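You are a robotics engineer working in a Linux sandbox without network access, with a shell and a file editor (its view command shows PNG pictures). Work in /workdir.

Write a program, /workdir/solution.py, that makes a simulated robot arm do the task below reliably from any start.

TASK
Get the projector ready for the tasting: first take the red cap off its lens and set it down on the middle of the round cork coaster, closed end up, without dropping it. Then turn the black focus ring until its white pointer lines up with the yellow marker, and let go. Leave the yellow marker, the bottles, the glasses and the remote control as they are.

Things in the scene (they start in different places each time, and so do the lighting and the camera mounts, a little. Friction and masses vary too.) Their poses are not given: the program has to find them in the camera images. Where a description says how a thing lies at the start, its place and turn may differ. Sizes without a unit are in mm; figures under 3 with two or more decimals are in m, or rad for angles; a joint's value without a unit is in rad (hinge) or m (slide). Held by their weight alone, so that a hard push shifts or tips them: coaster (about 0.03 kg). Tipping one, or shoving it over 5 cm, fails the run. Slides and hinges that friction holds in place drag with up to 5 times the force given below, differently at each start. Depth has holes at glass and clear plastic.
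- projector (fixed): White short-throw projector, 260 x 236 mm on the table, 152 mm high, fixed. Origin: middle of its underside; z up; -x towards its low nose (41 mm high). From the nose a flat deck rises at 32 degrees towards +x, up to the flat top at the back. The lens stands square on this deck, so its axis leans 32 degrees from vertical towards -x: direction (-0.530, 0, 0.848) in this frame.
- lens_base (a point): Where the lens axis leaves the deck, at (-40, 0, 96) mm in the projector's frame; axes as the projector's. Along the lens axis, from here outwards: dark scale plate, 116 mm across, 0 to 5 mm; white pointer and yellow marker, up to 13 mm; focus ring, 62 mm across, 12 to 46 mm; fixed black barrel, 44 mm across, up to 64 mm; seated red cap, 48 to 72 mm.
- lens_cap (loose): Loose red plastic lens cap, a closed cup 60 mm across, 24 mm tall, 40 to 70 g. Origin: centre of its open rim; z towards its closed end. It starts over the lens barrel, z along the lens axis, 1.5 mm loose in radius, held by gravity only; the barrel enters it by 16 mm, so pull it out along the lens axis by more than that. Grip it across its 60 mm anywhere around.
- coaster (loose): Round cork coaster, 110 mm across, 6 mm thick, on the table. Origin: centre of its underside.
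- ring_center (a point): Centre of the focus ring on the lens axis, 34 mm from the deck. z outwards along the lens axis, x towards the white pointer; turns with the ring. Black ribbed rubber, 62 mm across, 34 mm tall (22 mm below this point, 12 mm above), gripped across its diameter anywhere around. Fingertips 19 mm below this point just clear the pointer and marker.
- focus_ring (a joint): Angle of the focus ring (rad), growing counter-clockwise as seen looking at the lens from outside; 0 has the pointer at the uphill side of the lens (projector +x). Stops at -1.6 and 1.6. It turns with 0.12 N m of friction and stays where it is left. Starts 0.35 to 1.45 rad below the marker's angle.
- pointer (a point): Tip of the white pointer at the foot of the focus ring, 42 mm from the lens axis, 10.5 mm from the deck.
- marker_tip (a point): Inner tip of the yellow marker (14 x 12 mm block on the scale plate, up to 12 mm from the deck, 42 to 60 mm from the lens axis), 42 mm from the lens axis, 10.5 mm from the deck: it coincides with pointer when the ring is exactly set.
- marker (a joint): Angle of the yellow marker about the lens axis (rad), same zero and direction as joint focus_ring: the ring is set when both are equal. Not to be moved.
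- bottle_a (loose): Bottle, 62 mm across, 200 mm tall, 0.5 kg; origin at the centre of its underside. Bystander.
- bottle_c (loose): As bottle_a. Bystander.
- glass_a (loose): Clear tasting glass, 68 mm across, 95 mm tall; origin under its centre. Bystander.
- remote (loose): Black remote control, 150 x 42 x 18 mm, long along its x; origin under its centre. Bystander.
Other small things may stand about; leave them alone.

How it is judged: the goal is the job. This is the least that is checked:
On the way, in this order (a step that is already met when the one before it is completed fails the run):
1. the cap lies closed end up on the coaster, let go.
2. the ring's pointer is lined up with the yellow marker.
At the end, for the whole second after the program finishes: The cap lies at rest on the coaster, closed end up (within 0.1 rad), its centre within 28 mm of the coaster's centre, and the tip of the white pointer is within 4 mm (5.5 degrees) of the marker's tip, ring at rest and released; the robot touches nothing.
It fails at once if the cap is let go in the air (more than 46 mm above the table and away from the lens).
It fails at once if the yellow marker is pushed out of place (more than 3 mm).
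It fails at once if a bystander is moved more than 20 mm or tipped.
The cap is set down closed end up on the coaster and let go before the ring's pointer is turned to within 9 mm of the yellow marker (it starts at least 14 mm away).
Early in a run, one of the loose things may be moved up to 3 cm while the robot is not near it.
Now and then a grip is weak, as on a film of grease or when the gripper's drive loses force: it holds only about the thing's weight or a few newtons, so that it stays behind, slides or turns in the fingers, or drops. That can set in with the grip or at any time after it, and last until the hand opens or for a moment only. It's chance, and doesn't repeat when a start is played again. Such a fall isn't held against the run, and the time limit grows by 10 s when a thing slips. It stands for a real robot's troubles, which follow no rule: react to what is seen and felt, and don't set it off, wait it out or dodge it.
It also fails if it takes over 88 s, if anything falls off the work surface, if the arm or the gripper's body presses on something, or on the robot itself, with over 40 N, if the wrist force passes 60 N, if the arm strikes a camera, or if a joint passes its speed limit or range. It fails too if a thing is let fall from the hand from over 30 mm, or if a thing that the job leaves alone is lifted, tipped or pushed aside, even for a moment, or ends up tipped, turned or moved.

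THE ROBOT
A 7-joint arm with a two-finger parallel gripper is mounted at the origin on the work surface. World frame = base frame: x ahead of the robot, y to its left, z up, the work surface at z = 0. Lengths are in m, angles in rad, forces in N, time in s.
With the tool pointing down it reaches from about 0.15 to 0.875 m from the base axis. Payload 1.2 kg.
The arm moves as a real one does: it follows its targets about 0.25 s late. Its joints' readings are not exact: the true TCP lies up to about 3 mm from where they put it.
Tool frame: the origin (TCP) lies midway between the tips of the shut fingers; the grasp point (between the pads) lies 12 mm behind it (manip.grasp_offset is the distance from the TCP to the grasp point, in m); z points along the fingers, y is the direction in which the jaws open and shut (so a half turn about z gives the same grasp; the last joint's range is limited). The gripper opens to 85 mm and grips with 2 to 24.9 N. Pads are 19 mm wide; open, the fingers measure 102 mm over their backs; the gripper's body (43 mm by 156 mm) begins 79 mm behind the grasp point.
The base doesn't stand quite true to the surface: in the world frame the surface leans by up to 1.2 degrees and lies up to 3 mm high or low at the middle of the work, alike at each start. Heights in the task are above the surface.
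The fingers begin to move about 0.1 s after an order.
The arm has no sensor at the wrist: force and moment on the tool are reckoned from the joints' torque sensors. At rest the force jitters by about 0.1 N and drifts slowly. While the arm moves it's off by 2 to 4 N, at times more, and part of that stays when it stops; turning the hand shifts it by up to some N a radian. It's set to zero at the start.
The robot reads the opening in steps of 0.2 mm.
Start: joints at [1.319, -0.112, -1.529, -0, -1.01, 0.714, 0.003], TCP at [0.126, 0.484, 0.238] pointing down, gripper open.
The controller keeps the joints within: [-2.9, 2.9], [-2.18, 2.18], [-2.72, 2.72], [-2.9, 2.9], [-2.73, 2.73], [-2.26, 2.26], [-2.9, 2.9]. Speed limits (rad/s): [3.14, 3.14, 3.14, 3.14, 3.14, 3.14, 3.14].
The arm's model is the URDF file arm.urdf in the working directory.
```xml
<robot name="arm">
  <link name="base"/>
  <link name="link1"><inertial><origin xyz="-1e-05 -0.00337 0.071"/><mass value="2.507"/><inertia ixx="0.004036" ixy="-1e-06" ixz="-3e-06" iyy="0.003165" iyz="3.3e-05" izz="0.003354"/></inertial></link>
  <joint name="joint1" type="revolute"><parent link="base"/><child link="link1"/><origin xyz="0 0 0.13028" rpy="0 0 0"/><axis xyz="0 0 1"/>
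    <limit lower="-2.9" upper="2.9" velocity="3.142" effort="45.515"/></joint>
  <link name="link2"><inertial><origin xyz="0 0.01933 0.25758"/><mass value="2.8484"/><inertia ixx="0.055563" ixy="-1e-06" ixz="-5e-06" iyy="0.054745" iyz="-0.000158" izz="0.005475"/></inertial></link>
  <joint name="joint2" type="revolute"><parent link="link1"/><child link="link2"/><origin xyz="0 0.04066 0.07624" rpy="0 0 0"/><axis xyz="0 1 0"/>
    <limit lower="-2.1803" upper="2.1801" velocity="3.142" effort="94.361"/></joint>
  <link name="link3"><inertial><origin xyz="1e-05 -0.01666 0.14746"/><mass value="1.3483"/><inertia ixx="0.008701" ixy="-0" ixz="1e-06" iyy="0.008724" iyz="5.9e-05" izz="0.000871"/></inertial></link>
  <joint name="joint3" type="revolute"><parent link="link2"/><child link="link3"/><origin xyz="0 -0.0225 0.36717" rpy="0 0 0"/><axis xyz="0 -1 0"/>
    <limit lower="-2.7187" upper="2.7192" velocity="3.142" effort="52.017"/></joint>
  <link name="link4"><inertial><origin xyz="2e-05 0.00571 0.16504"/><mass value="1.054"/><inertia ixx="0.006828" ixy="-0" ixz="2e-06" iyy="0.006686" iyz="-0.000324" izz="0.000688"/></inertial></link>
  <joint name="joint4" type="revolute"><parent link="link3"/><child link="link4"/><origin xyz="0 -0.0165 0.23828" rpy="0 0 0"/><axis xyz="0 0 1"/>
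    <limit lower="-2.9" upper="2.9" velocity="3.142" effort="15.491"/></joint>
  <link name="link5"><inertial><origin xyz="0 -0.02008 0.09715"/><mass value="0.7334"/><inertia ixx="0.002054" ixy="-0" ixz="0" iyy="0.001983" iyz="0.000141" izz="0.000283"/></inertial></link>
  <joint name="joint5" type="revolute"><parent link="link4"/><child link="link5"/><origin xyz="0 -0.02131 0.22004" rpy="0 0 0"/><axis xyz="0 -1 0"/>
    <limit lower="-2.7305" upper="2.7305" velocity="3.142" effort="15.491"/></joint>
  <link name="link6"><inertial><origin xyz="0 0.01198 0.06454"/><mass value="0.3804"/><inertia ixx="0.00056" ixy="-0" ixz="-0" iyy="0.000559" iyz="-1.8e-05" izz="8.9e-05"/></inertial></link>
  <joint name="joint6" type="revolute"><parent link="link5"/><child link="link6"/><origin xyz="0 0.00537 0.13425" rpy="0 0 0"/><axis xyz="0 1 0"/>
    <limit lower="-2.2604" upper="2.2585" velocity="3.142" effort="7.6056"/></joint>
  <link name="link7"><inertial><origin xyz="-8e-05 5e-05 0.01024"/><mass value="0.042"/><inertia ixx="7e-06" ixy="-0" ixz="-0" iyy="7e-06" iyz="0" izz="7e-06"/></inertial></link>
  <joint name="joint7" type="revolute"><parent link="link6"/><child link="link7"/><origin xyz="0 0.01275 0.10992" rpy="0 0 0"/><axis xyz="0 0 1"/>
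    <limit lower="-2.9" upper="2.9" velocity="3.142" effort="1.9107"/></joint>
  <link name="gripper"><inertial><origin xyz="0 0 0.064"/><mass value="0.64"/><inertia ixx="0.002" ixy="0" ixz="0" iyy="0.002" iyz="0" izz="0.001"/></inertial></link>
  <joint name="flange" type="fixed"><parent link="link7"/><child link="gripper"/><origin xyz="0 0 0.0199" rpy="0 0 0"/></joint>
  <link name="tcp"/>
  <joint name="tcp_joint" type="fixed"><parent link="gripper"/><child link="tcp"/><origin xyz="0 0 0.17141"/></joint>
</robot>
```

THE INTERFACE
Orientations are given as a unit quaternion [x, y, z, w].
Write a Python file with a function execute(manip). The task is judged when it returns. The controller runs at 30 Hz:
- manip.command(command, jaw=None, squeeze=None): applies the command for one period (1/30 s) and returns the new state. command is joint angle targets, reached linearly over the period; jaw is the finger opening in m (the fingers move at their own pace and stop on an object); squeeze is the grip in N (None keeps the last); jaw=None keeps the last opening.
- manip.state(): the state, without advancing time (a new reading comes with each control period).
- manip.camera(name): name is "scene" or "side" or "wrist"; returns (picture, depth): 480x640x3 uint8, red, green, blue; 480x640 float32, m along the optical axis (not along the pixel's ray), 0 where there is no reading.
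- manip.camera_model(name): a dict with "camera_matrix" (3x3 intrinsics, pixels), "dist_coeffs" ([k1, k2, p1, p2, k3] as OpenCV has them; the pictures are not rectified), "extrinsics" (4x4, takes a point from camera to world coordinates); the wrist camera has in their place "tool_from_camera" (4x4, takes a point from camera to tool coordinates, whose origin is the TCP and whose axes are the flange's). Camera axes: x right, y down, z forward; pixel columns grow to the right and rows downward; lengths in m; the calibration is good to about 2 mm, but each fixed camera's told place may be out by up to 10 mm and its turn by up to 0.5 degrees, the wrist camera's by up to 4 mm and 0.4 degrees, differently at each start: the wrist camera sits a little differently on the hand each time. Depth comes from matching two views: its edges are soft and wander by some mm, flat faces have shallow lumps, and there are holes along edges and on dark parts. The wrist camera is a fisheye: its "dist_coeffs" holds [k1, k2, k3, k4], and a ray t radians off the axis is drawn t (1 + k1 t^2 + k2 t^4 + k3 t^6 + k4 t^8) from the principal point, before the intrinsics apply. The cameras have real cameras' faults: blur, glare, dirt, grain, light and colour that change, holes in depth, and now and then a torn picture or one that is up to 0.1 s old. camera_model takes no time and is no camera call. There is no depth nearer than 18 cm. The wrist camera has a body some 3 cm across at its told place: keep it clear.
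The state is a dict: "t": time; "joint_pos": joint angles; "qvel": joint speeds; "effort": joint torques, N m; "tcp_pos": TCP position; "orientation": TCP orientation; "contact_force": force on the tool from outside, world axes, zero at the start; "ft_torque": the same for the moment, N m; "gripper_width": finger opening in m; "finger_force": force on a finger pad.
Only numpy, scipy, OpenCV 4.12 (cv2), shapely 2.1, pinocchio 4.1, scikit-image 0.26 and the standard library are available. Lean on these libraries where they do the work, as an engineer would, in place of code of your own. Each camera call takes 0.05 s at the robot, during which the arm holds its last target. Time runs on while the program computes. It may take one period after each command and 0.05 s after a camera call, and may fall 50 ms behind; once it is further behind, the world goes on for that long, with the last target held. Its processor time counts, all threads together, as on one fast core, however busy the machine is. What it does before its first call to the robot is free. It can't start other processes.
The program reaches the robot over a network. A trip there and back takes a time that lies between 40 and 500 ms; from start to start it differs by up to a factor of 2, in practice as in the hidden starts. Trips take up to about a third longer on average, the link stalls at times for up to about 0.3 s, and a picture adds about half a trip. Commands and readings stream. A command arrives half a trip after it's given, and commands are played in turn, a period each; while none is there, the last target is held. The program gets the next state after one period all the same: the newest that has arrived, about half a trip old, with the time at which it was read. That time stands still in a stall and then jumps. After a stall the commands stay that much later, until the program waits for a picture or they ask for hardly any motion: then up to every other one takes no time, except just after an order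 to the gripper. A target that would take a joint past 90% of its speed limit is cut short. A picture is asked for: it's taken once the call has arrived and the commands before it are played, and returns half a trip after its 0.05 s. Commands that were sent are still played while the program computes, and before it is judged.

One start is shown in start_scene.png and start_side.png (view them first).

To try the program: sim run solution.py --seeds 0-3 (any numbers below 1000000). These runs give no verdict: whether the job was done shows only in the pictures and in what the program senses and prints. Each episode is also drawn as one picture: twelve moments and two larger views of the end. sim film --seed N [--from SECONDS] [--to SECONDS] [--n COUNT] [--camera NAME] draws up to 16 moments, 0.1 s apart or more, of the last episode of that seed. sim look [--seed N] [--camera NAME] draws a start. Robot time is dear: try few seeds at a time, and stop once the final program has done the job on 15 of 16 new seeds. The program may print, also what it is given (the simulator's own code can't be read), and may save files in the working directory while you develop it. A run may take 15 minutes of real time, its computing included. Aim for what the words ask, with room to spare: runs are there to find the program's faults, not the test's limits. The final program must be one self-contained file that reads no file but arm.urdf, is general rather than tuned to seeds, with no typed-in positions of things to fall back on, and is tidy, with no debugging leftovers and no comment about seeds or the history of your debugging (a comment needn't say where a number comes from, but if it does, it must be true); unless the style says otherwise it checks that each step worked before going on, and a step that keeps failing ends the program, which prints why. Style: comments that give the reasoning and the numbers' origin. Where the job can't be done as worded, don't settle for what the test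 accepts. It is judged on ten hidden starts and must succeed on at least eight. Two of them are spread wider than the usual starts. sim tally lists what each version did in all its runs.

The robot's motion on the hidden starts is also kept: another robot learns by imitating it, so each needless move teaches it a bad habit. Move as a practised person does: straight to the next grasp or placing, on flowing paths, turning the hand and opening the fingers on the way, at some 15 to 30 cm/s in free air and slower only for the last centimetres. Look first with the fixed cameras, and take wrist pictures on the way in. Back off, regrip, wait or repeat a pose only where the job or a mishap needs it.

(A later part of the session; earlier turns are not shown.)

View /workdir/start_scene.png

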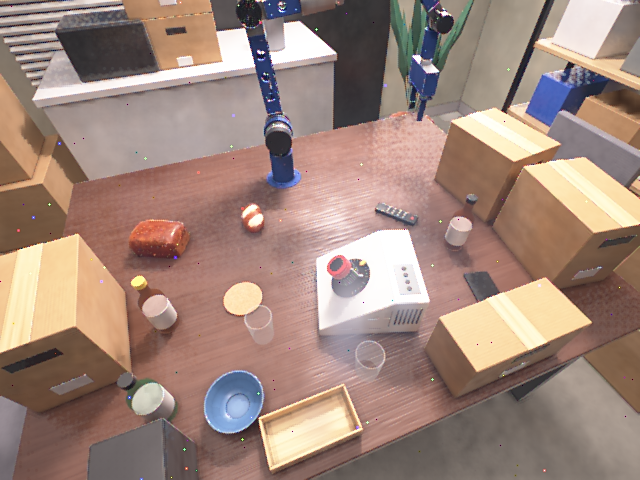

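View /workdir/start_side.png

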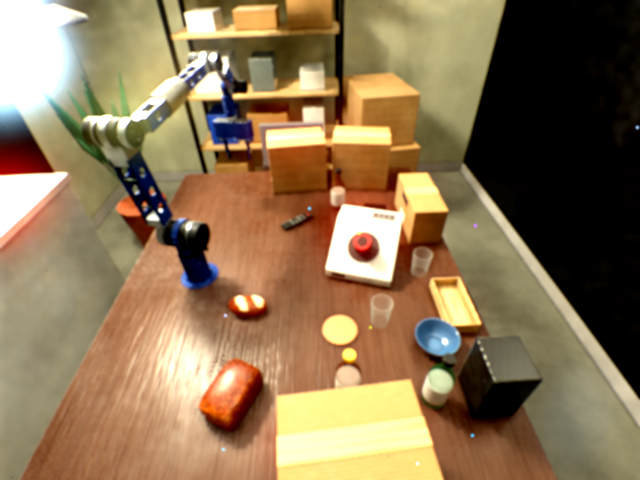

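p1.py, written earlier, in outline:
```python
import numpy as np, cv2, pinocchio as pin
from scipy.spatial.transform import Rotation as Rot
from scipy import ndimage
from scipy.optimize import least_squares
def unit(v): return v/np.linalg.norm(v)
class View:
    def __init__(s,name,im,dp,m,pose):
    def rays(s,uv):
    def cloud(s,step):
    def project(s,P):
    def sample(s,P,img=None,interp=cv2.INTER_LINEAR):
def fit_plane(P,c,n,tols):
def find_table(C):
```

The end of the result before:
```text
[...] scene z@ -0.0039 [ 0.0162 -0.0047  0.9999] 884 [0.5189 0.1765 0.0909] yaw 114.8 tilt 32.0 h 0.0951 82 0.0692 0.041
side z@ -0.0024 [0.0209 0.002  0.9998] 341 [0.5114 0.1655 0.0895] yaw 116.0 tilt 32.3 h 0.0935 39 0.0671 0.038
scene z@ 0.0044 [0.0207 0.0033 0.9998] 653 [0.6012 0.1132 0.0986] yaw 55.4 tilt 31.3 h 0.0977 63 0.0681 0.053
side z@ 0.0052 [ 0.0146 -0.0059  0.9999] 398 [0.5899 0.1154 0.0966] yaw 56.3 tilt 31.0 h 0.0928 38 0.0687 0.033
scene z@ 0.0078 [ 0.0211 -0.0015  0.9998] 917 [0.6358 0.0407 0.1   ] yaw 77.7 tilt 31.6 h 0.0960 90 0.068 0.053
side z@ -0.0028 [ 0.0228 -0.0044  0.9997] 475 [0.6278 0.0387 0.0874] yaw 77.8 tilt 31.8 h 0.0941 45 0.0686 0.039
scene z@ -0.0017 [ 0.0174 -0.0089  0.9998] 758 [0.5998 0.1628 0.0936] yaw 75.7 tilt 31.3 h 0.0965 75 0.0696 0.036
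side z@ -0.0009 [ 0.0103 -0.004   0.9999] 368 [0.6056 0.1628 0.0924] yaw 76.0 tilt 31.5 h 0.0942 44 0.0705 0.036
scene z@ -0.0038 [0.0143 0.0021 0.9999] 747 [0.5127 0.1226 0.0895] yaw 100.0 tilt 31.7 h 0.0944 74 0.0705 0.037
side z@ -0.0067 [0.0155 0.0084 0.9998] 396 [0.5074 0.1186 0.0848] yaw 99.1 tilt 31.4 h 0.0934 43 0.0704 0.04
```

```bash
cd /workdir; cat > arm1.py <<'E'
import numpy as np, pinocchio as pin
from scipy.spatial.transform import Rotation as Rot
DT=1/30
class Arm:
    def __init__(s,manip):
        s.m=manip; s.model=pin.buildModelFromUrdf('arm.urdf'); s.data=s.model.createData(); s.f=s.model.getFrameId('tcp')
        s.st=manip.state(); s.q=np.array(s.st['joint_pos']); s.p,s.R=s.fk(s.q); s.log=[]; s.rest=s.q.copy()
    def fk(s,q):
        pin.framesForwardKinematics(s.model,s.data,q); M=s.data.oMf[s.f]; return M.translation.copy(),M.rotation.copy()
    def ik(s,p,R,q):
        for i in range(3):
            a,B=s.fk(q); e=np.r_[p-a,pin.log3(R@B.T)]
            J=pin.computeFrameJacobian(s.model,s.data,q,s.f,pin.LOCAL_WORLD_ALIGNED)
            q=q+J.T@np.linalg.solve(J@J.T+1e-5*np.eye(6),e)
        return q
    def step(s,jaw=None,sq=None):
        s.st=s.m.command(s.q,jaw,sq); s.log.append((s.q.copy(),s.p.copy(),s.st)); return s.st
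    def hold(s,T,jaw=None,sq=None):
        for i in range(round(T/DT)): s.step(jaw,sq)
    def glide(s,legs,ramp=.35):
        p0,R0=s.p,s.R; plan=[]; t=0; p,R=p0,R0
        for (p1,R1,v) in legs:
            w=pin.log3(R1@R.T); T=max(np.linalg.norm(p1-p)/v,np.linalg.norm(w)/1.2,ramp)
            plan.append((t,T,p1-p,w)); t+=T; p,R=p1,R1
        def I(x): 
            u=np.clip(x/ramp,0,1); return ramp*(u**3-u**4/2)+max(x-ramp,0)
        for k in range(1,int((t+ramp)/DT)+2):
            p,R=p0,R0
            for t0,T,d,w in plan:
                f=(I(k*DT-t0)-I(k*DT-t0-T))/T; p=p+f*d; R=pin.exp3(f*w)@R
            s.p,s.R=p,R; s.q=s.ik(p,R,s.q); s.step()
E
cat > ex1.py <<'E'
import sys; sys.path.insert(0,'/workdir')
from p1 import *; from arm1 import *
import pickle
def execute(manip):
    A=Arm(manip); pics=[]
    def pic(n,tag=''):
        im,dp=manip.camera(n); m=manip.camera_model(n); st=manip.state(); pics.append((n,tag,im,dp,m,st))
        return View(n,im,dp,m,m.get('extrinsics'))
    pic('wrist','start'); Ls=[]
    for n in ['scene','side']:
        C=pic(n).cloud(2); tc,tn,_=find_table(C); Ls.append(find_lens(C,tc,tn))
    b=(Ls[0][1]+Ls[1][1])/2; a=unit(Ls[0][2]+Ls[1][2])
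    up=unit(np.array([0,0,1])-a*a[2]); R=np.c_[-up,np.cross(-a,-up),-a]
    A.glide([(np.r_[(A.p+b)[:2]/2,.30],Rot.from_matrix([A.R,R]).mean().as_matrix(),.25),(b+a*.14,R,.25)])
    pic('wrist','v0');pic('wrist','v1'); A.hold(.5); pic('wrist','v2')
    A.glide([(b+a*.09,R,.1)]); A.hold(.6); pic('wrist','near')
    A.glide([(b+a*.056,R,.06)]); A.hold(.6); pic('wrist','at')
    A.hold(1.5,0.05,12); pic('wrist','grip')
    for d in (.002,-.002,0):
        A.glide([(b+a*.056+d*R[:,1],R,.02)]); A.hold(.6)
    A.hold(.8,.085)
    A.glide([(b+a*.12,R,.1)])
    k=int(abs(manip.camera_model('scene')['extrinsics'][0][3])*1e6)
    pickle.dump(dict(pics=pics,log=A.log,b=b,a=a),open(f'/workdir/data/e_{k}.pkl','wb')); print('key',k,A.q)
E
sim run ex1.py --seeds 0-2; sim run ex1.py --seeds 5
```

```text
seed 0: ran (17.07 s, 0.06 s of it while the program computed)
  peaks (forces smoothed over 0.04 s; joint_speed as a share of its limit): {'wrist_N': 8.37, 'joint_speed': 0.26}
  printed:
    key 1088248 [-0.20465715  0.13214363 -1.49168198  0.55758696 -0.88698115  0.72803509
     -1.74025754]
seed 1: ran (17.04 s, 0.06 s of it while the program computed)
  peaks (forces smoothed over 0.04 s; joint_speed as a share of its limit): {'wrist_N': 6.67, 'joint_speed': 0.35}
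  printed:
    key 1092043 [-0.13545579  0.21667873 -1.39258693  0.4832619  -0.95302198  0.87765065
     -2.08865187]
seed 2: ran (16.9 s, 0.07 s of it while the program computed)
  peaks (forces smoothed over 0.04 s; joint_speed as a share of its limit): {'wrist_N': 10.08, 'joint_speed': 0.24}
  printed:
    key 1105958 [-0.18905357  0.03058992 -1.60234562  0.55325074 -0.86655437  0.62248054
     -1.5565708 ]
seed 0 drawn, picture: /workdir/pics/film_9_0.png
seed 1 drawn, picture: /workdir/pics/film_9_1.png
seed 2 drawn, picture: /workdir/pics/film_9_2.png
3 run
seed 5: ran (17.87 s)
  peaks (forces smoothed over 0.04 s; joint_speed as a share of its limit): {'wrist_N': 13.02, 'joint_speed': 0.25}
  printed:
    key 1096215 [-0.23950092 -0.18683213 -1.79149622  0.5163556  -0.86785957  0.48443601
     -1.2658012 ]
seed 5 drawn, picture: /workdir/pics/film_10_5.png
1 run
```

```bash
cd /workdir; cat > v2.py <<'E'
import pickle,glob,cv2,numpy as np
np.set_printoptions(precision=2,suppress=True,linewidth=200)
rows=[]
for f in sorted(glob.glob('data/e_*')):
    d=pickle.load(open(f,'rb')); P={p[1]:p for p in d['pics']}
    rows.append(np.hstack([P[t][2][...,::-1] for t in ('v2','near','grip')]))
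cv2.imwrite('m.png',np.vstack(rows))
d=pickle.load(open('data/e_1096215.pkl','rb'))
a=d['a'];up=np.array([0,0,1])-a*a[2];up/=np.linalg.norm(up); R=np.c_[-up,np.cross(a,up),-a]
for q,p,s in d['log'][::4]:
    print('%.2f'%s['t'],(p-d['b'])@R*1e3,(s['tcp_pos']-p)@R*1e3,s['contact_force']@R,'%.1f %.1f'%(s['gripper_width']*1e3,s['finger_force']))
print([(p[1],p[5]['t']) for p in d['pics']])
E
python3 v2.py
```

View /workdir/m.png

View /workdir/pics/film_10_5.png

```text
0.85 [ -95.38  597.97 -101.34] [-0.04  0.12  0.07] [ 0.24 -0.13  0.02] 84.6 0.0
0.98 [ -95.89  591.02 -102.83] [0.47 7.1  1.55] [ 0.23 -0.04  0.02] 84.6 0.0
1.12 [ -97.61  567.33 -107.92] [ 2.18 30.78  6.65] [ 0.3  -0.09 -0.02] 84.6 0.0
1.25 [ -99.95  535.06 -114.85] [ 4.5  62.07 13.61] [0.47 0.86 0.17] 84.6 0.0
1.38 [-102.32  502.55 -121.83] [ 6.36 83.95 18.46] [1.13 1.77 0.55] 84.6 0.0
1.52 [-104.68  470.04 -128.81] [ 6.42 92.44 20.05] [0.49 0.86 0.16] 84.6 0.0
1.65 [-107.05  437.53 -135.79] [ 7.93 97.59 20.38] [1.07 0.69 0.16] 84.6 0.0
1.79 [-109.41  405.02 -142.77] [ 7.4  96.66 20.41] [ 0.96  1.49 -0.63] 84.6 0.0
1.92 [-111.77  372.51 -149.75] [ 7.61 99.26 20.97] [ 0.23  0.89 -0.43] 84.6 0.0
2.06 [-114.14  340.   -156.73] [ 7.66 97.61 20.61] [ 1.12 -0.03  0.2 ] 84.6 0.0
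2.18 [-114.55  307.71 -162.41] [ 6.05 99.73 19.8 ] [ 0.62  0.61 -0.68] 84.6 0.0
2.32 [-107.81  276.18 -163.34] [-2.27 99.16 13.71] [-0.1   0.15 -0.73] 84.6 0.0
2.45 [ -96.04  245.21 -160.93] [-15.69  98.09   4.77] [ 0.37  0.76 -0.97] 84.6 0.0
2.58 [ -83.92  214.27 -158.29] [-26.48  97.19  -2.38] [ 1.    0.54 -1.39] 84.6 0.0
2.73 [ -71.8   183.33 -155.65] [-30.63  92.76  -6.39] [ 1.67  0.   -1.67] 84.6 0.0
2.86 [ -59.69  152.39 -153.01] [-32.38  92.56  -7.88] [ 0.6   0.9  -1.37] 84.6 0.0
2.99 [ -47.57  121.45 -150.37] [-33.35  93.72  -8.31] [ 0.3  -0.38 -0.93] 84.6 0.0
3.12 [ -35.45   90.51 -147.73] [-34.21  94.15  -9.47] [ 0.91  0.59 -1.96] 84.6 0.0
3.25 [ -23.33   59.57 -145.08] [-35.2   96.56  -9.75] [ 1.35  0.6  -2.22] 84.6 0.0
3.39 [ -11.31   28.87 -142.46] [-34.57  94.83  -9.51] [ 1.85 -0.4  -1.74] 84.6 0.0
3.52 [  -2.55    6.51 -140.56] [-31.43  86.58  -8.73] [ 1.8   0.62 -1.16] 84.6 0.0
3.66 [  -0.02    0.06 -140.  ] [-20.85  63.06  -5.43] [ 1.66 -0.15 -1.66] 84.6 0.0
4.46 [   0.    0. -140.] [-0.05  0.8   0.05] [ 2.95 -0.1  -3.  ] 84.6 0.0
4.58 [   0.    0. -140.] [-0.15  0.53  0.12] [ 3.07 -0.36 -3.13] 84.6 0.0
4.72 [   0.    0. -140.] [-0.14  0.32  0.1 ] [ 2.96 -0.5  -3.11] 84.6 0.0
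4.86 [   0.    0. -140.] [-0.06  0.17  0.06] [ 2.81 -0.56 -3.03] 84.6 0.0
5.30 [   0.     -0.   -138.43] [ 0.03 -0.01 -1.57] [ 2.65 -0.45 -2.91] 84.6 0.0
5.42 [   0.      0.   -130.42] [ 0.02 -0.02 -9.59] [ 2.73 -0.39 -3.07] 84.6 0.0
5.56 [  -0.    -0.  -117.5] [ -0.    -0.34 -22.39] [ 2.63 -0.7  -3.02] 84.6 0.0
5.68 [   0.    -0.  -104.2] [ -0.77  -1.73 -34.26] [ 3.2  -1.22 -3.46] 84.6 0.0
5.83 [ -0.    -0.   -93.71] [ -1.76  -2.48 -37.48] [ 2.81 -2.16 -4.74] 84.6 0.0
5.96 [ -0.    -0.   -90.09] [ -0.89  -1.38 -28.7 ] [ 1.44 -1.65 -3.74] 84.6 0.0
6.08 [ -0.  -0. -90.] [ -0.38  -0.51 -16.88] [ 1.99 -2.34 -2.99] 84.6 0.0
6.22 [ -0.  -0. -90.] [-0.88  0.91 -6.52] [ 2.83 -1.85 -3.7 ] 84.6 0.0
6.37 [ -0.  -0. -90.] [-1.88  2.31 -1.44] [ 2.77 -1.77 -3.18] 84.6 0.0
6.50 [ -0.  -0. -90.] [-1.25  0.97 -0.48] [ 1.49 -1.06 -2.66] 84.6 0.0
6.62 [ -0.  -0. -90.] [-1.    0.73 -0.06] [ 1.67 -1.07 -2.76] 84.6 0.0
7.06 [  0.    -0.   -89.06] [-0.19  0.04 -0.97] [ 1.55 -0.99 -2.37] 84.6 0.0
7.19 [  0.    -0.   -84.25] [-0.11 -0.01 -5.79] [ 1.52 -1.1  -2.41] 84.6 0.0
7.33 [ -0.   -0.  -76.5] [  0.02  -0.15 -13.35] [ 1.69 -0.91 -2.56] 84.6 0.0
7.46 [ -0.   -0.  -68.5] [  0.63  -0.95 -19.85] [ 1.9  -0.77 -2.78] 84.6 0.0
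7.60 [ -0.    -0.   -60.92] [  2.05  -2.24 -23.  ] [ 2.09 -0.93 -2.77] 84.6 0.0
7.72 [ -0.    -0.   -56.65] [  2.06  -1.93 -20.79] [ 3.35 -1.5  -3.47] 84.6 0.0
7.86 [ -0.  -0. -56.] [  0.92  -0.75 -13.35] [ 3.69 -1.68 -2.91] 84.6 0.0
7.99 [ -0.  -0. -56.] [-0.19  0.55 -6.2 ] [ 3.   -1.71 -3.05] 84.6 0.0
8.12 [ -0.  -0. -56.] [-1.87  2.42 -1.45] [ 1.98 -0.62 -2.93] 84.6 0.0
8.26 [ -0.  -0. -56.] [-1.22  1.21 -0.35] [ 2.14 -0.37 -3.14] 84.6 0.0
8.40 [ -0.  -0. -56.] [-0.93  0.91  0.11] [ 2.   -0.67 -3.09] 84.6 0.0
8.84 [ -0.  -0. -56.] [-0.05  0.03 -0.  ] [ 1.53 -0.41 -2.91] 84.6 0.0
8.97 [ -0.  -0. -56.] [ 0.06 -0.07 -0.04] [ 1.58 -0.43 -2.8 ] 84.6 0.0
9.11 [ -0.  -0. -56.] [ 0.09  0.09 -0.04] [ 1.35 -0.31 -2.66] 79.4 0.1
9.23 [ -0.  -0. -56.] [0.73 6.08 0.67] [ 1.02  2.84 -6.65] 64.2 2.8
9.37 [ -0.  -0. -56.] [0.75 8.24 0.82] [ 0.5   3.66 -8.6 ] 59.7 12.0
9.50 [ -0.  -0. -56.] [0.74 8.23 0.81] [ 0.83  3.58 -8.51] 59.7 12.0
9.64 [ -0.  -0. -56.] [0.73 8.24 0.81] [ 0.67  3.6  -8.58] 59.7 12.0
9.77 [ -0.  -0. -56.] [0.74 8.24 0.81] [ 0.69  3.65 -8.52] 59.7 12.0
9.90 [ -0.  -0. -56.] [0.75 8.25 0.82] [ 0.57  3.68 -8.53] 59.7 12.0
10.04 [ -0.  -0. -56.] [0.74 8.23 0.81] [ 0.65  3.66 -8.52] 59.7 12.0
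10.17 [ -0.  -0. -56.] [0.74 8.24 0.81] [ 0.7   3.6  -8.49] 59.7 12.0
10.61 [  0.   0. -56.] [0.73 8.23 0.81] [ 0.75  3.63 -8.43] 59.7 12.0
10.73 [ -0.     0.16 -56.  ] [0.74 8.07 0.82] [ 0.63  3.57 -8.54] 59.7 12.0
10.88 [ -0.     0.72 -56.  ] [0.74 7.51 0.81] [ 0.65  3.64 -8.43] 59.7 12.0
11.01 [  0.     1.45 -56.  ] [0.75 6.79 0.82] [ 0.72  3.53 -8.44] 59.7 12.0
11.14 [ -0.     1.91 -56.  ] [0.74 6.33 0.83] [ 0.62  3.52 -9.48] 59.7 12.0
11.28 [  0.   2. -56.] [0.74 6.24 0.84] [  0.69   3.24 -10.37] 59.7 12.0
11.41 [  0.   2. -56.] [0.74 6.25 0.83] [ 0.47  2.54 -9.74] 59.7 12.0
11.55 [  0.   2. -56.] [0.74 6.26 0.82] [ 0.57  2.05 -9.36] 59.7 12.0
11.68 [  0.   2. -56.] [0.75 6.27 0.82] [ 0.48  2.05 -9.33] 59.7 12.0
11.82 [  0.   2. -56.] [0.74 6.26 0.81] [ 0.61  2.03 -9.29] 59.7 12.0
11.95 [  0.   2. -56.] [0.74 6.27 0.81] [ 0.6   2.13 -9.21] 59.7 12.0
12.08 [ -0.     1.67 -56.  ] [0.75 6.61 0.82] [ 0.47  2.05 -9.25] 59.7 12.0
12.21 [  0.     0.56 -56.  ] [0.75 7.71 0.82] [ 0.54  1.99 -9.2 ] 59.7 12.0
12.34 [ -0.   -0.9 -56. ] [0.74 9.17 0.81] [ 0.53  2.   -9.2 ] 59.7 12.0
12.47 [ -0.    -1.82 -56.  ] [ 0.74 10.09  0.81] [ 0.5   2.12 -9.31] 59.7 12.0
12.61 [ -0.  -2. -56.] [ 0.75 10.27  0.84] [  0.29   2.29 -10.83] 59.7 12.0
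12.74 [ -0.  -2. -56.] [ 0.76 10.27  0.89] [  0.03   3.1  -13.07] 59.7 12.0
12.88 [ -0.  -2. -56.] [ 0.76 10.26  0.9 ] [  0.2    3.87 -13.67] 59.7 12.0
13.02 [ -0.  -2. -56.] [ 0.76 10.26  0.91] [  0.28   3.94 -13.73] 59.7 12.0
13.14 [ -0.  -2. -56.] [ 0.76 10.26  0.92] [  0.3    3.93 -13.83] 59.7 12.0
13.28 [ -0.  -2. -56.] [ 0.75 10.25  0.91] [  0.34   4.02 -13.82] 59.7 12.0
13.42 [ -0.    -1.84 -56.  ] [ 0.77 10.09  0.92] [  0.4    4.12 -13.83] 59.7 12.0
13.55 [ -0.    -1.28 -56.  ] [0.76 9.55 0.92] [  0.39   4.17 -13.74] 59.7 12.0
13.68 [ -0.    -0.55 -56.  ] [0.76 8.81 0.92] [  0.4    4.08 -13.79] 59.7 12.0
13.81 [ -0.    -0.09 -56.  ] [0.76 8.36 0.92] [  0.39   3.99 -13.76] 59.7 12.0
13.95 [ -0.  -0. -56.] [0.76 8.26 0.92] [  0.44   4.06 -13.82] 59.7 12.0
14.08 [ -0.  -0. -56.] [0.76 8.26 0.92] [  0.48   4.05 -13.74] 59.7 12.0
14.22 [ -0.  -0. -56.] [0.76 8.26 0.91] [  0.58   4.04 -13.03] 59.7 12.0
14.34 [ -0.  -0. -56.] [0.76 8.27 0.91] [  0.5    3.97 -12.5 ] 59.7 12.0
14.48 [ -0.  -0. -56.] [0.76 8.26 0.9 ] [  0.54   3.87 -12.49] 59.7 12.0
14.61 [ -0.  -0. -56.] [0.76 8.26 0.9 ] [  0.54   3.96 -12.33] 59.7 12.0
14.74 [ -0.  -0. -56.] [0.76 8.26 0.9 ] [  0.55   3.96 -12.33] 59.7 12.0
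14.88 [ -0.  -0. -56.] [0.79 7.64 1.12] [ 0.75  2.57 -8.17] 61.2 2.8
15.01 [ -0.  -0. -56.] [0.35 1.33 0.85] [ 2.86  0.37 -3.12] 74.9 0.2
15.15 [ -0.  -0. -56.] [ 0.39 -0.33  0.47] [ 2.4   0.17 -2.5 ] 84.0 0.0
15.26 [ -0.  -0. -56.] [ 0.54 -0.39  0.43] [ 2.38  0.42 -2.39] 84.5 0.0
15.42 [  0.    -0.   -56.03] [ 0.4  -0.5   0.44] [ 2.54 -0.43 -1.98] 84.6 0.0
15.54 [ -0.    -0.   -58.88] [ 0.43 -0.38  3.34] [ 2.74 -0.55 -2.17] 84.6 0.0
15.68 [ -0.    -0.   -68.59] [ 0.45 -0.21 13.12] [ 2.92 -0.66 -2.22] 84.6 0.0
15.82 [  0.     0.   -81.83] [ 0.54 -0.17 26.37] [ 2.64 -0.71 -2.02] 84.6 0.0
15.95 [ -0.    -0.   -95.17] [ 2.02  1.15 37.24] [ 2.37 -0.7  -1.14] 84.6 0.0
16.07 [   0.      0.   -108.34] [ 2.77  2.03 42.82] [ 2.94 -0.95 -0.2 ] 84.6 0.0
16.22 [   0.      0.   -117.56] [ 1.16  0.71 38.18] [ 2.5  -1.78  0.13] 84.6 0.0
16.34 [   0.     -0.   -119.99] [ 0.35  0.1  27.8 ] [ 3.2  -2.4   0.17] 84.6 0.0
[('start', 0.2083), ('', 0.5167), ('', 0.8167), ('v0', 4.05), ('v1', 4.35), ('v2', 5.1667), ('near', 6.925), ('at', 8.7667), ('grip', 10.5833)]
```

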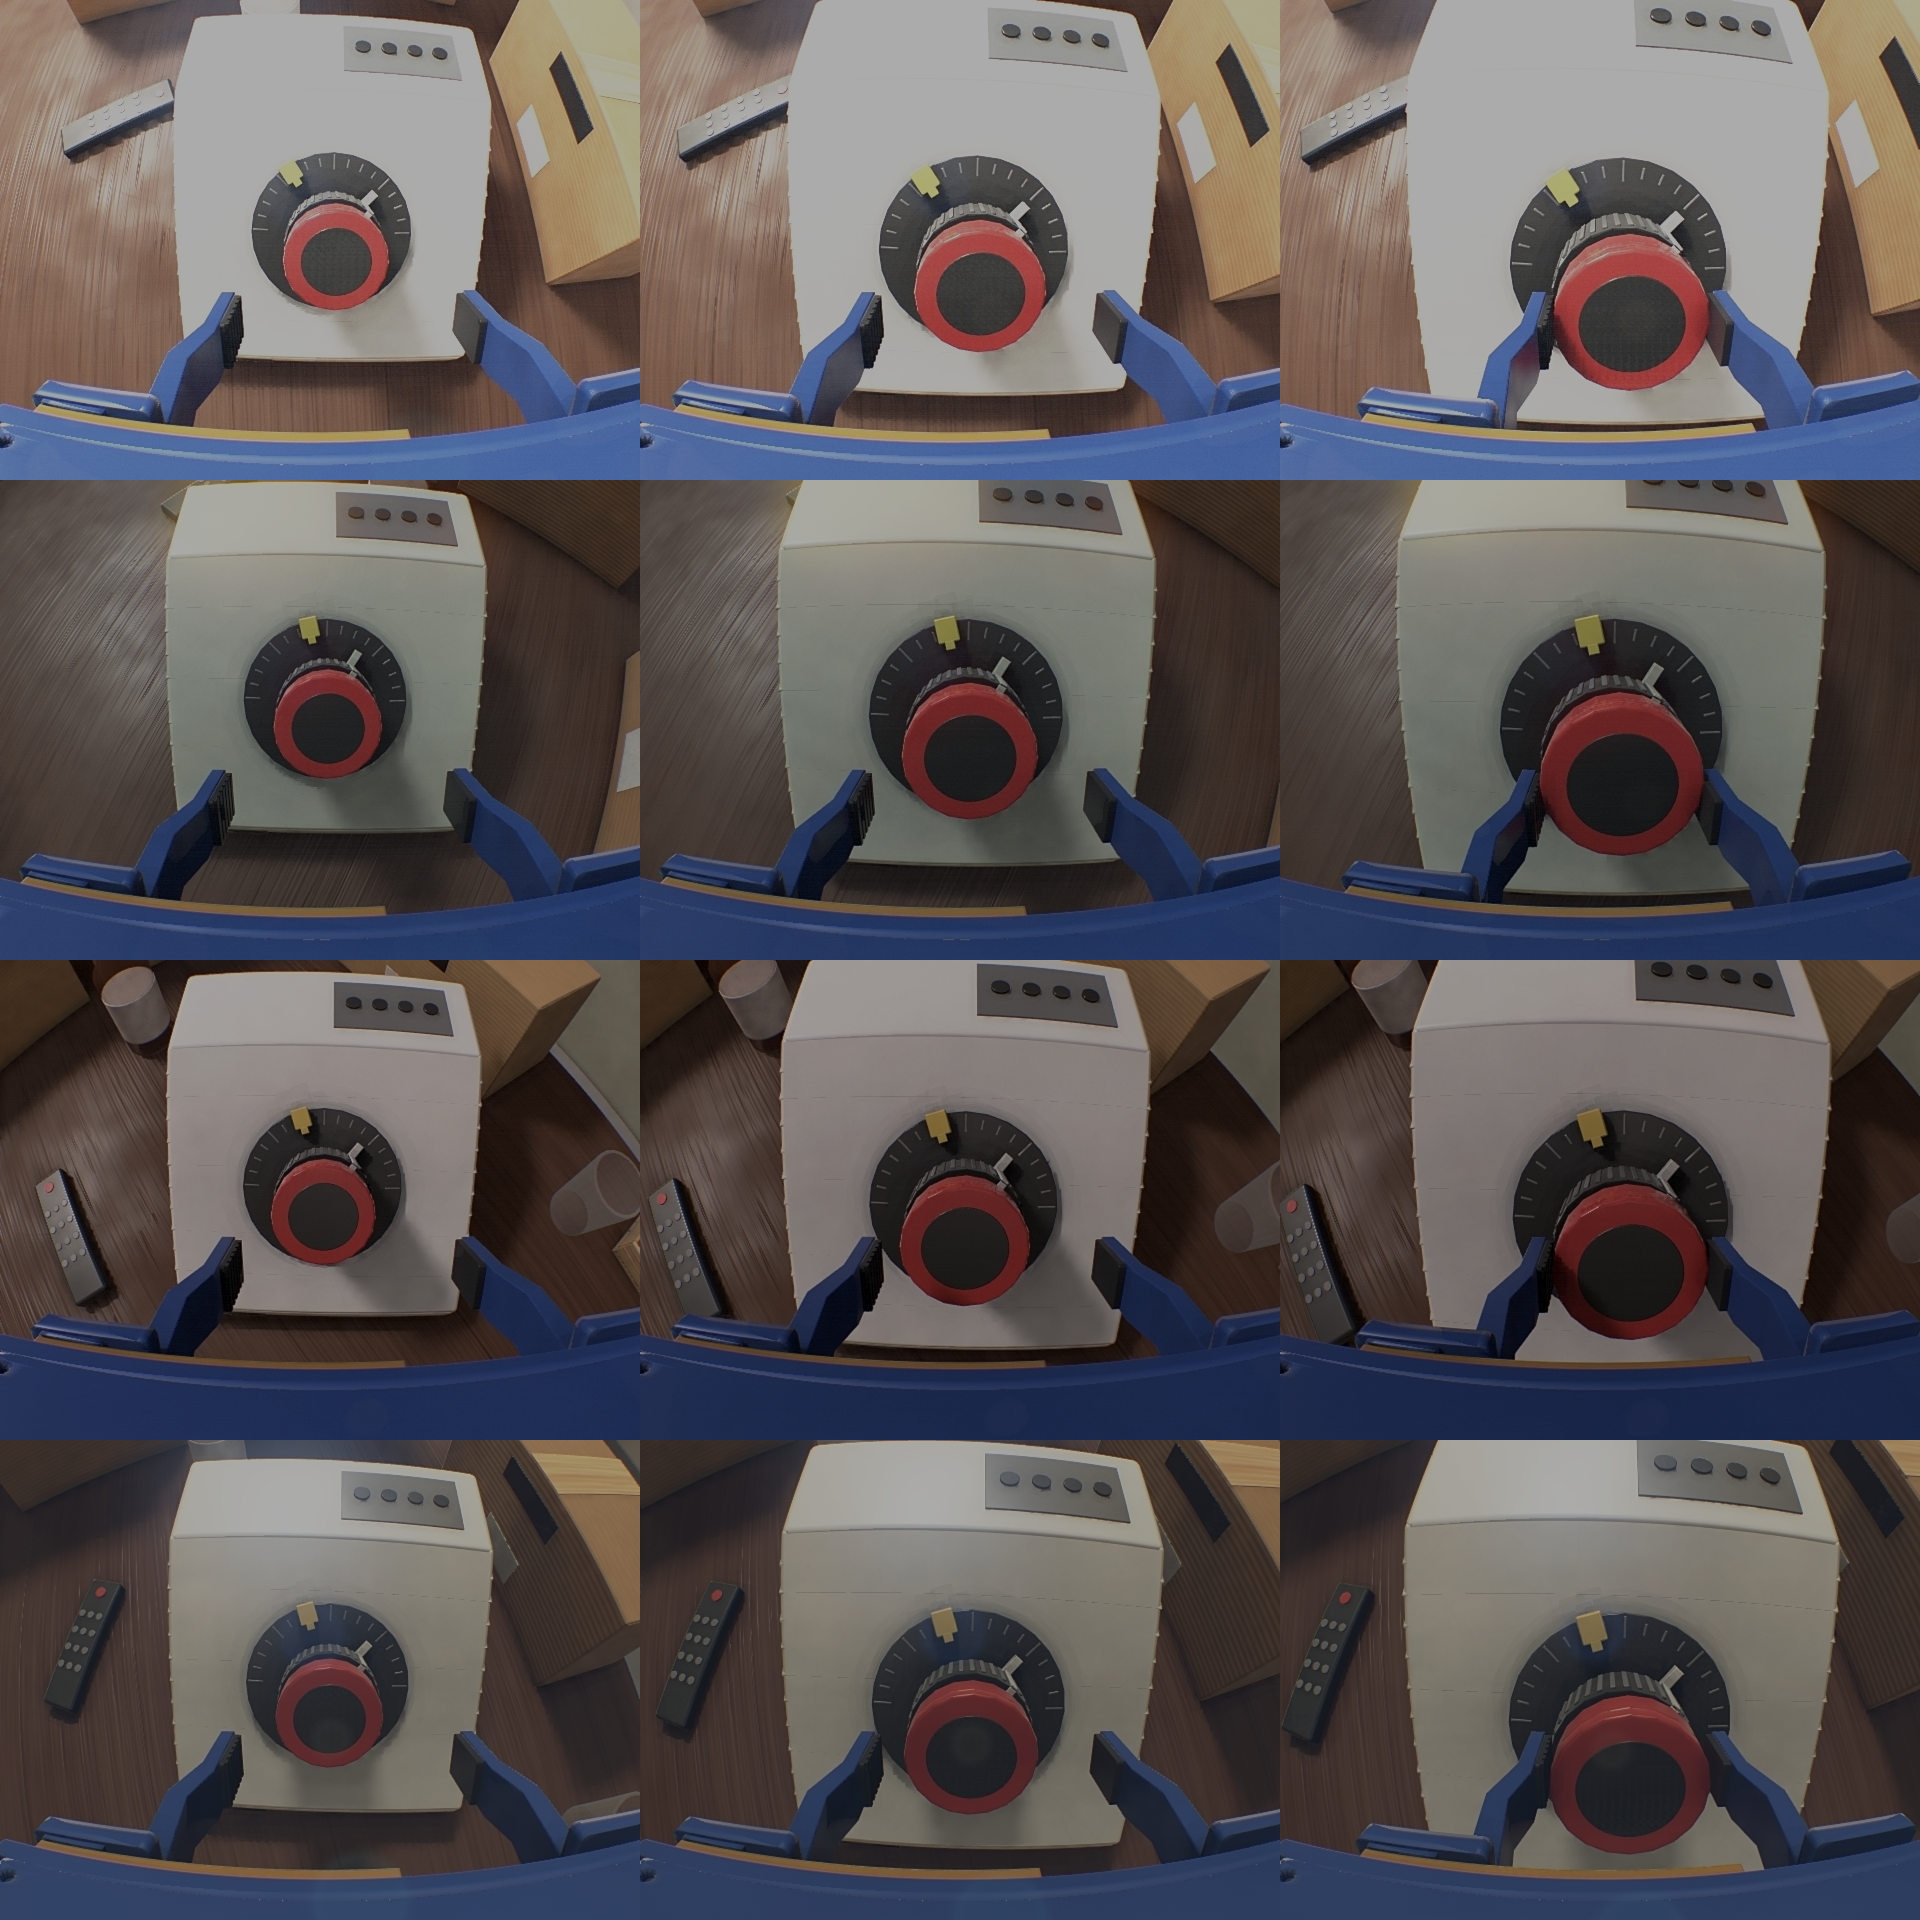

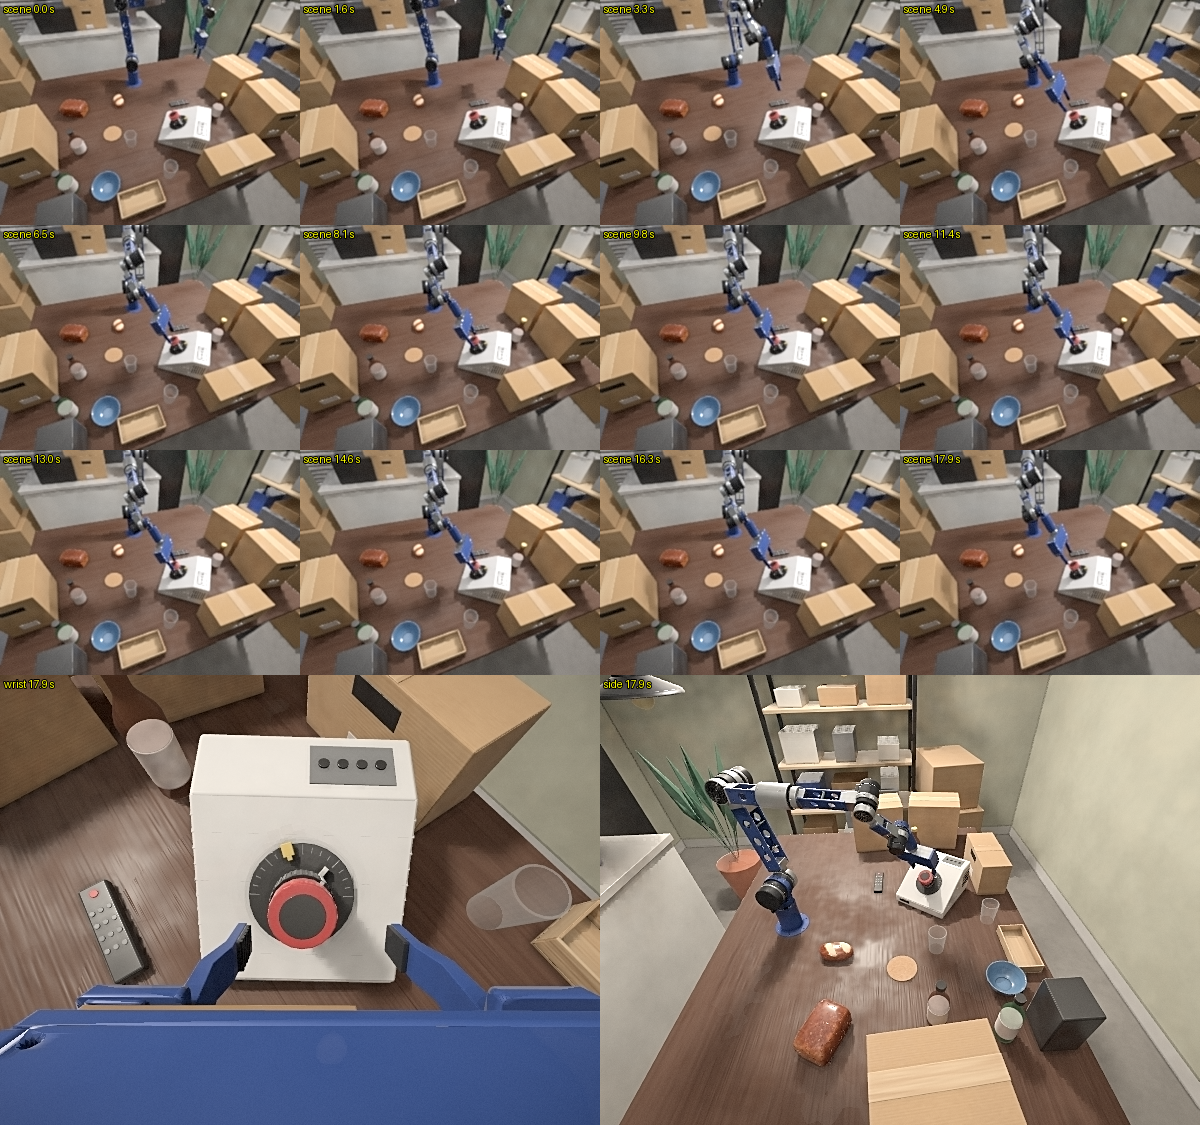

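```bash
cd /workdir; cat > p2.py <<'E'
from p1 import *
def frame(n,ref):
    x=unit(ref-n*(ref@n)); return np.c_[x,np.cross(n,x),n]
def grid(c,F,half,res):
    k=round(half/res); t=np.arange(-k,k+1)*res
    return c+t[None,:,None]*F[:,0]+t[:,None,None]*F[:,1]
def polar(c,F,r,ang):
    d=np.cos(ang)[:,None]*F[:,0]+np.sin(ang)[:,None]*F[:,1]
    return c+r[:,None,None]*d
def rim_score(img,rad,floor):
    g=cv2.GaussianBlur(np.log(img.astype(np.float32)+15),(0,0),1.)
    gx,gy=cv2.Sobel(g,-1,1,0,scale=1/8),cv2.Sobel(g,-1,0,1,scale=1/8)
    xx,yy,xy=[cv2.transform(a,np.ones((1,3))) for a in (gx*gx,gy*gy,gx*gy)]
    n=xx+yy+floor**2
    k=int(rad+4); v,u=np.mgrid[-k:k+1,-k:k+1]; w=np.exp(-.5*((np.hypot(u,v)-rad)/1.)**2); w/=w.sum(); a=2*np.arctan2(v,u)
    return cv2.filter2D((xx-yy)/n,-1,w*np.cos(a),borderType=0)+cv2.filter2D(2*xy/n,-1,w*np.sin(a),borderType=0)
if __name__=='__main__':
  import glob,pickle,time
  np.set_printoptions(precision=4,suppress=True)
  for f in sorted(glob.glob('data/g_*')):
    d=pickle.load(open(f,'rb'))
    for n in ['scene','side']:
        im,dp,m=d[n][0]; v=View(n,im,dp,m,m['extrinsics'])
        C=v.cloud(2); tc,tn,_=find_table(C); t0=time.time()
        c=np.array([.45,0,0]); c[2]=tc[2]-(tn[:2]@(c[:2]-tc[:2]))/tn[2]
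        G=grid(c+.006*tn,frame(tn,np.array([1.,0,0])),.55,.003)
        S=rim_score(v.sample(G,cv2.medianBlur(im,3)),.055/.003,.02)
        o=[]
        for i in range(3):
            j=np.unravel_index(S.argmax(),S.shape); o.append((round(float(S[j]),2),G[j][:2])); cv2.circle(S,j[::-1],15,0,-1)
        print(n,o,round(time.time()-t0,3))
  rows=[]
  for f in sorted(glob.glob('data/e_*')):
    d=pickle.load(open(f,'rb')); r=[]
    for n,tag,im,dp,m,st in d['pics'][3:]:
        T=np.eye(4); T[:3,:3]=Rot.from_quat(st['orientation']).as_matrix(); T[:3,3]=st['tcp_pos']
        v=View(n,im,dp,m,T@m['tool_from_camera']); t0=time.time()
        P=v.cloud(4).reshape(-1,3); b,a=d['b'],d['a']; rr=np.linalg.norm(np.cross(P-b,a),axis=1)
        P=P[(rr>.07)&(rr<.105)]
        if tag not in('at','grip'): c,a2,cnt=fit_plane(P,b,a,(.02,.006,.003))
        b=b-a2*((b-c)@a2); F=frame(a2,np.array([0,0,1.]))
        G=grid(b+.005*a2,F,.09,.001); S=rim_score(v.sample(G),58,.03); j=np.unravel_index(S.argmax(),S.shape)
        b2=G[j]-.005*a2
        print(tag,cnt,np.degrees(np.cross(a2,a)),(b2-d['b'])@F*1e3,round(float(S[j]),2),(st['tcp_pos']-d['b'])@F*1e3,np.abs(st['qvel']).max().round(3),round(time.time()-t0,3))
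        if tag in('near','grip'): r.append(v.sample(polar(b2+.012*a2,F,np.arange(.028,.064,.00025),np.arange(1.7,-1.7,-.005))))
    rows.append(np.hstack(r))
  cv2.imwrite('m.png',np.vstack(rows)[...,::-1])
E
python3 p2.py
```

View /workdir/m.png

```text
scene [(0.93, array([ 0.4081, -0.189 ])), (0.57, array([ 0.7591, -0.363 ])), (0.57, array([0.5461, 0.189 ]))] 0.181
side [(0.82, array([ 0.4112, -0.189 ])), (0.67, array([0.6091, 0.333 ])), (0.64, array([ 0.1982, -0.1591]))] 0.096
scene [(0.93, array([ 0.4801, -0.207 ])), (0.61, array([ 0.7681, -0.357 ])), (0.59, array([0.4081, 0.258 ]))] 0.147
side [(0.99, array([ 0.4771, -0.213 ])), (0.66, array([0.5281, 0.339 ])), (0.65, array([ 0.822, -0.33 ]))] 0.087
scene [(0.93, array([ 0.4801, -0.267 ])), (0.59, array([ 0.7621, -0.351 ])), (0.47, array([ 0.1862, -0.162 ]))] 0.108
side [(0.86, array([ 0.4771, -0.261 ])), (0.62, array([0.6001, 0.213 ])), (0.61, array([ 0.2131, -0.1681]))] 0.082
scene [(0.78, array([ 0.4711, -0.21  ])), (0.55, array([0.5851, 0.063 ])), (0.51, array([ 0.7681, -0.363 ]))] 0.103
side [(0.97, array([ 0.4711, -0.207 ])), (0.76, array([0.6541, 0.192 ])), (0.65, array([ 0.7471, -0.465 ]))] 0.085
scene [(0.97, array([ 0.3991, -0.2251])), (0.64, array([ 0.7561, -0.33  ])), (0.59, array([0.5431, 0.195 ]))] 0.085
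side [(0.88, array([ 0.4111, -0.225 ])), (0.69, array([0.6301, 0.324 ])), (0.62, array([ 0.816, -0.309]))] 0.105
scene [(0.95, array([ 0.3991, -0.219 ])), (0.69, array([ 0.7681, -0.36  ])), (0.57, array([0.3961, 0.177 ]))] 0.088
side [(0.94, array([ 0.4021, -0.2159])), (0.71, array([ 0.813, -0.315])), (0.7, array([0.5281, 0.285 ]))] 0.085
v0 932 [-0.0628 -0.7134 -0.4542] [-9.    -5.    -2.964] 0.88 [  2.1979  11.1613 138.3762] 0.172 0.035
v1 851 [ 0.4524 -0.6392 -0.3948] [-3.     -0.     -3.9438] 0.91 [ -1.1043   4.0818 139.9767] 0.039 0.036
v2 876 [ 0.7038 -0.6078 -0.3689] [-4.     3.    -4.309] 0.91 [ -1.6602   1.761  139.9206] 0.003 0.038
near 1071 [ 0.6628 -0.6118 -0.3724] [-3.      2.     -4.5105] 0.8 [-0.8665  1.0369 90.0868] 0.002 0.035
at 1071 [ 0.6628 -0.6118 -0.3724] [-4.      2.     -4.5105] 0.69 [-0.6387  0.6614 56.0547] 0.005 0.034
grip 1071 [ 0.6628 -0.6118 -0.3724] [-4.      2.     -4.5105] 0.62 [-0.6885  1.732  55.9632] 0.003 0.034
v0 1837 [-0.3449 -0.9891 -0.4741] [-2.      4.     -0.2451] 0.83 [  6.5669   8.65   136.6866] 0.183 0.034
v1 1823 [ 0.0898 -0.5573 -0.3432] [ 6.      5.     -1.9455] 0.92 [  1.0237   3.2763 139.6232] 0.042 0.034
v2 1767 [ 0.2166 -0.5252 -0.3588] [ 6.      7.     -2.7063] 0.93 [  0.2046   1.6199 139.9217] 0.002 0.034
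near 2227 [ 0.2593 -0.5294 -0.3726] [ 6.      7.     -2.6126] 0.78 [ 0.1803  0.9664 90.1133] 0.003 0.034
at 2227 [ 0.2593 -0.5294 -0.3726] [ 6.      6.     -2.6126] 0.74 [ 0.2524  0.6063 55.9887] 0.006 0.033
grip 2227 [ 0.2593 -0.5294 -0.3726] [ 7.      7.     -2.6126] 0.7 [-0.0746  2.5604 56.0911] 0.002 0.034
v0 1743 [-0.6781  0.3828 -0.0457] [ 1.      0.     -8.0268] 0.93 [ -0.1709   6.5871 140.6334] 0.1 0.035
v1 1714 [-0.2557 -0.1129 -0.1446] [ 1.      8.     -8.1391] 0.94 [  0.1383   1.855  140.0885] 0.014 0.034
v2 1717 [-0.124  -0.2079 -0.146 ] [ 0.      9.     -7.8482] 0.93 [ -0.0563   0.695  139.9935] 0.003 0.034
near 2042 [-0.1135 -0.2132 -0.1449] [ 0.      8.     -7.8913] 0.77 [ 0.3313  0.6296 89.9876] 0.006 0.035
at 2042 [-0.1135 -0.2132 -0.1449] [-1.      9.     -7.8913] 0.68 [ 0.1322  0.4045 55.964 ] 0.006 0.033
grip 2042 [-0.1135 -0.2132 -0.1449] [ 0.      9.     -7.8913] 0.65 [-0.7009  8.5081 55.1454] 0.003 0.033
v0 1713 [-0.6207  0.2     0.0271] [-14.      -4.       0.9801] 0.82 [  2.3972  10.5789 139.6649] 0.168 0.034
v1 1766 [-0.148  -0.0231 -0.0359] [-11.       3.       0.4669] 0.81 [ -0.0843   3.2598 140.2929] 0.044 0.034
v2 1706 [ 0.1576 -0.024   0.0091] [-11.       6.       0.3342] 0.82 [ -0.2904   0.1301 139.9319] 0.003 0.035
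near 2013 [ 0.1606 -0.0549 -0.0089] [-11.      6.      0.565] 0.76 [ 0.1555  0.1193 89.9449] 0.003 0.034
at 2013 [ 0.1606 -0.0549 -0.0089] [-11.      6.      0.565] 0.57 [ 0.0273  0.0964 55.9264] 0.003 0.033
grip 2013 [ 0.1606 -0.0549 -0.0089] [-10.      6.      0.565] 0.51 [-0.4782  4.9268 55.4643] 0.002 0.033
```

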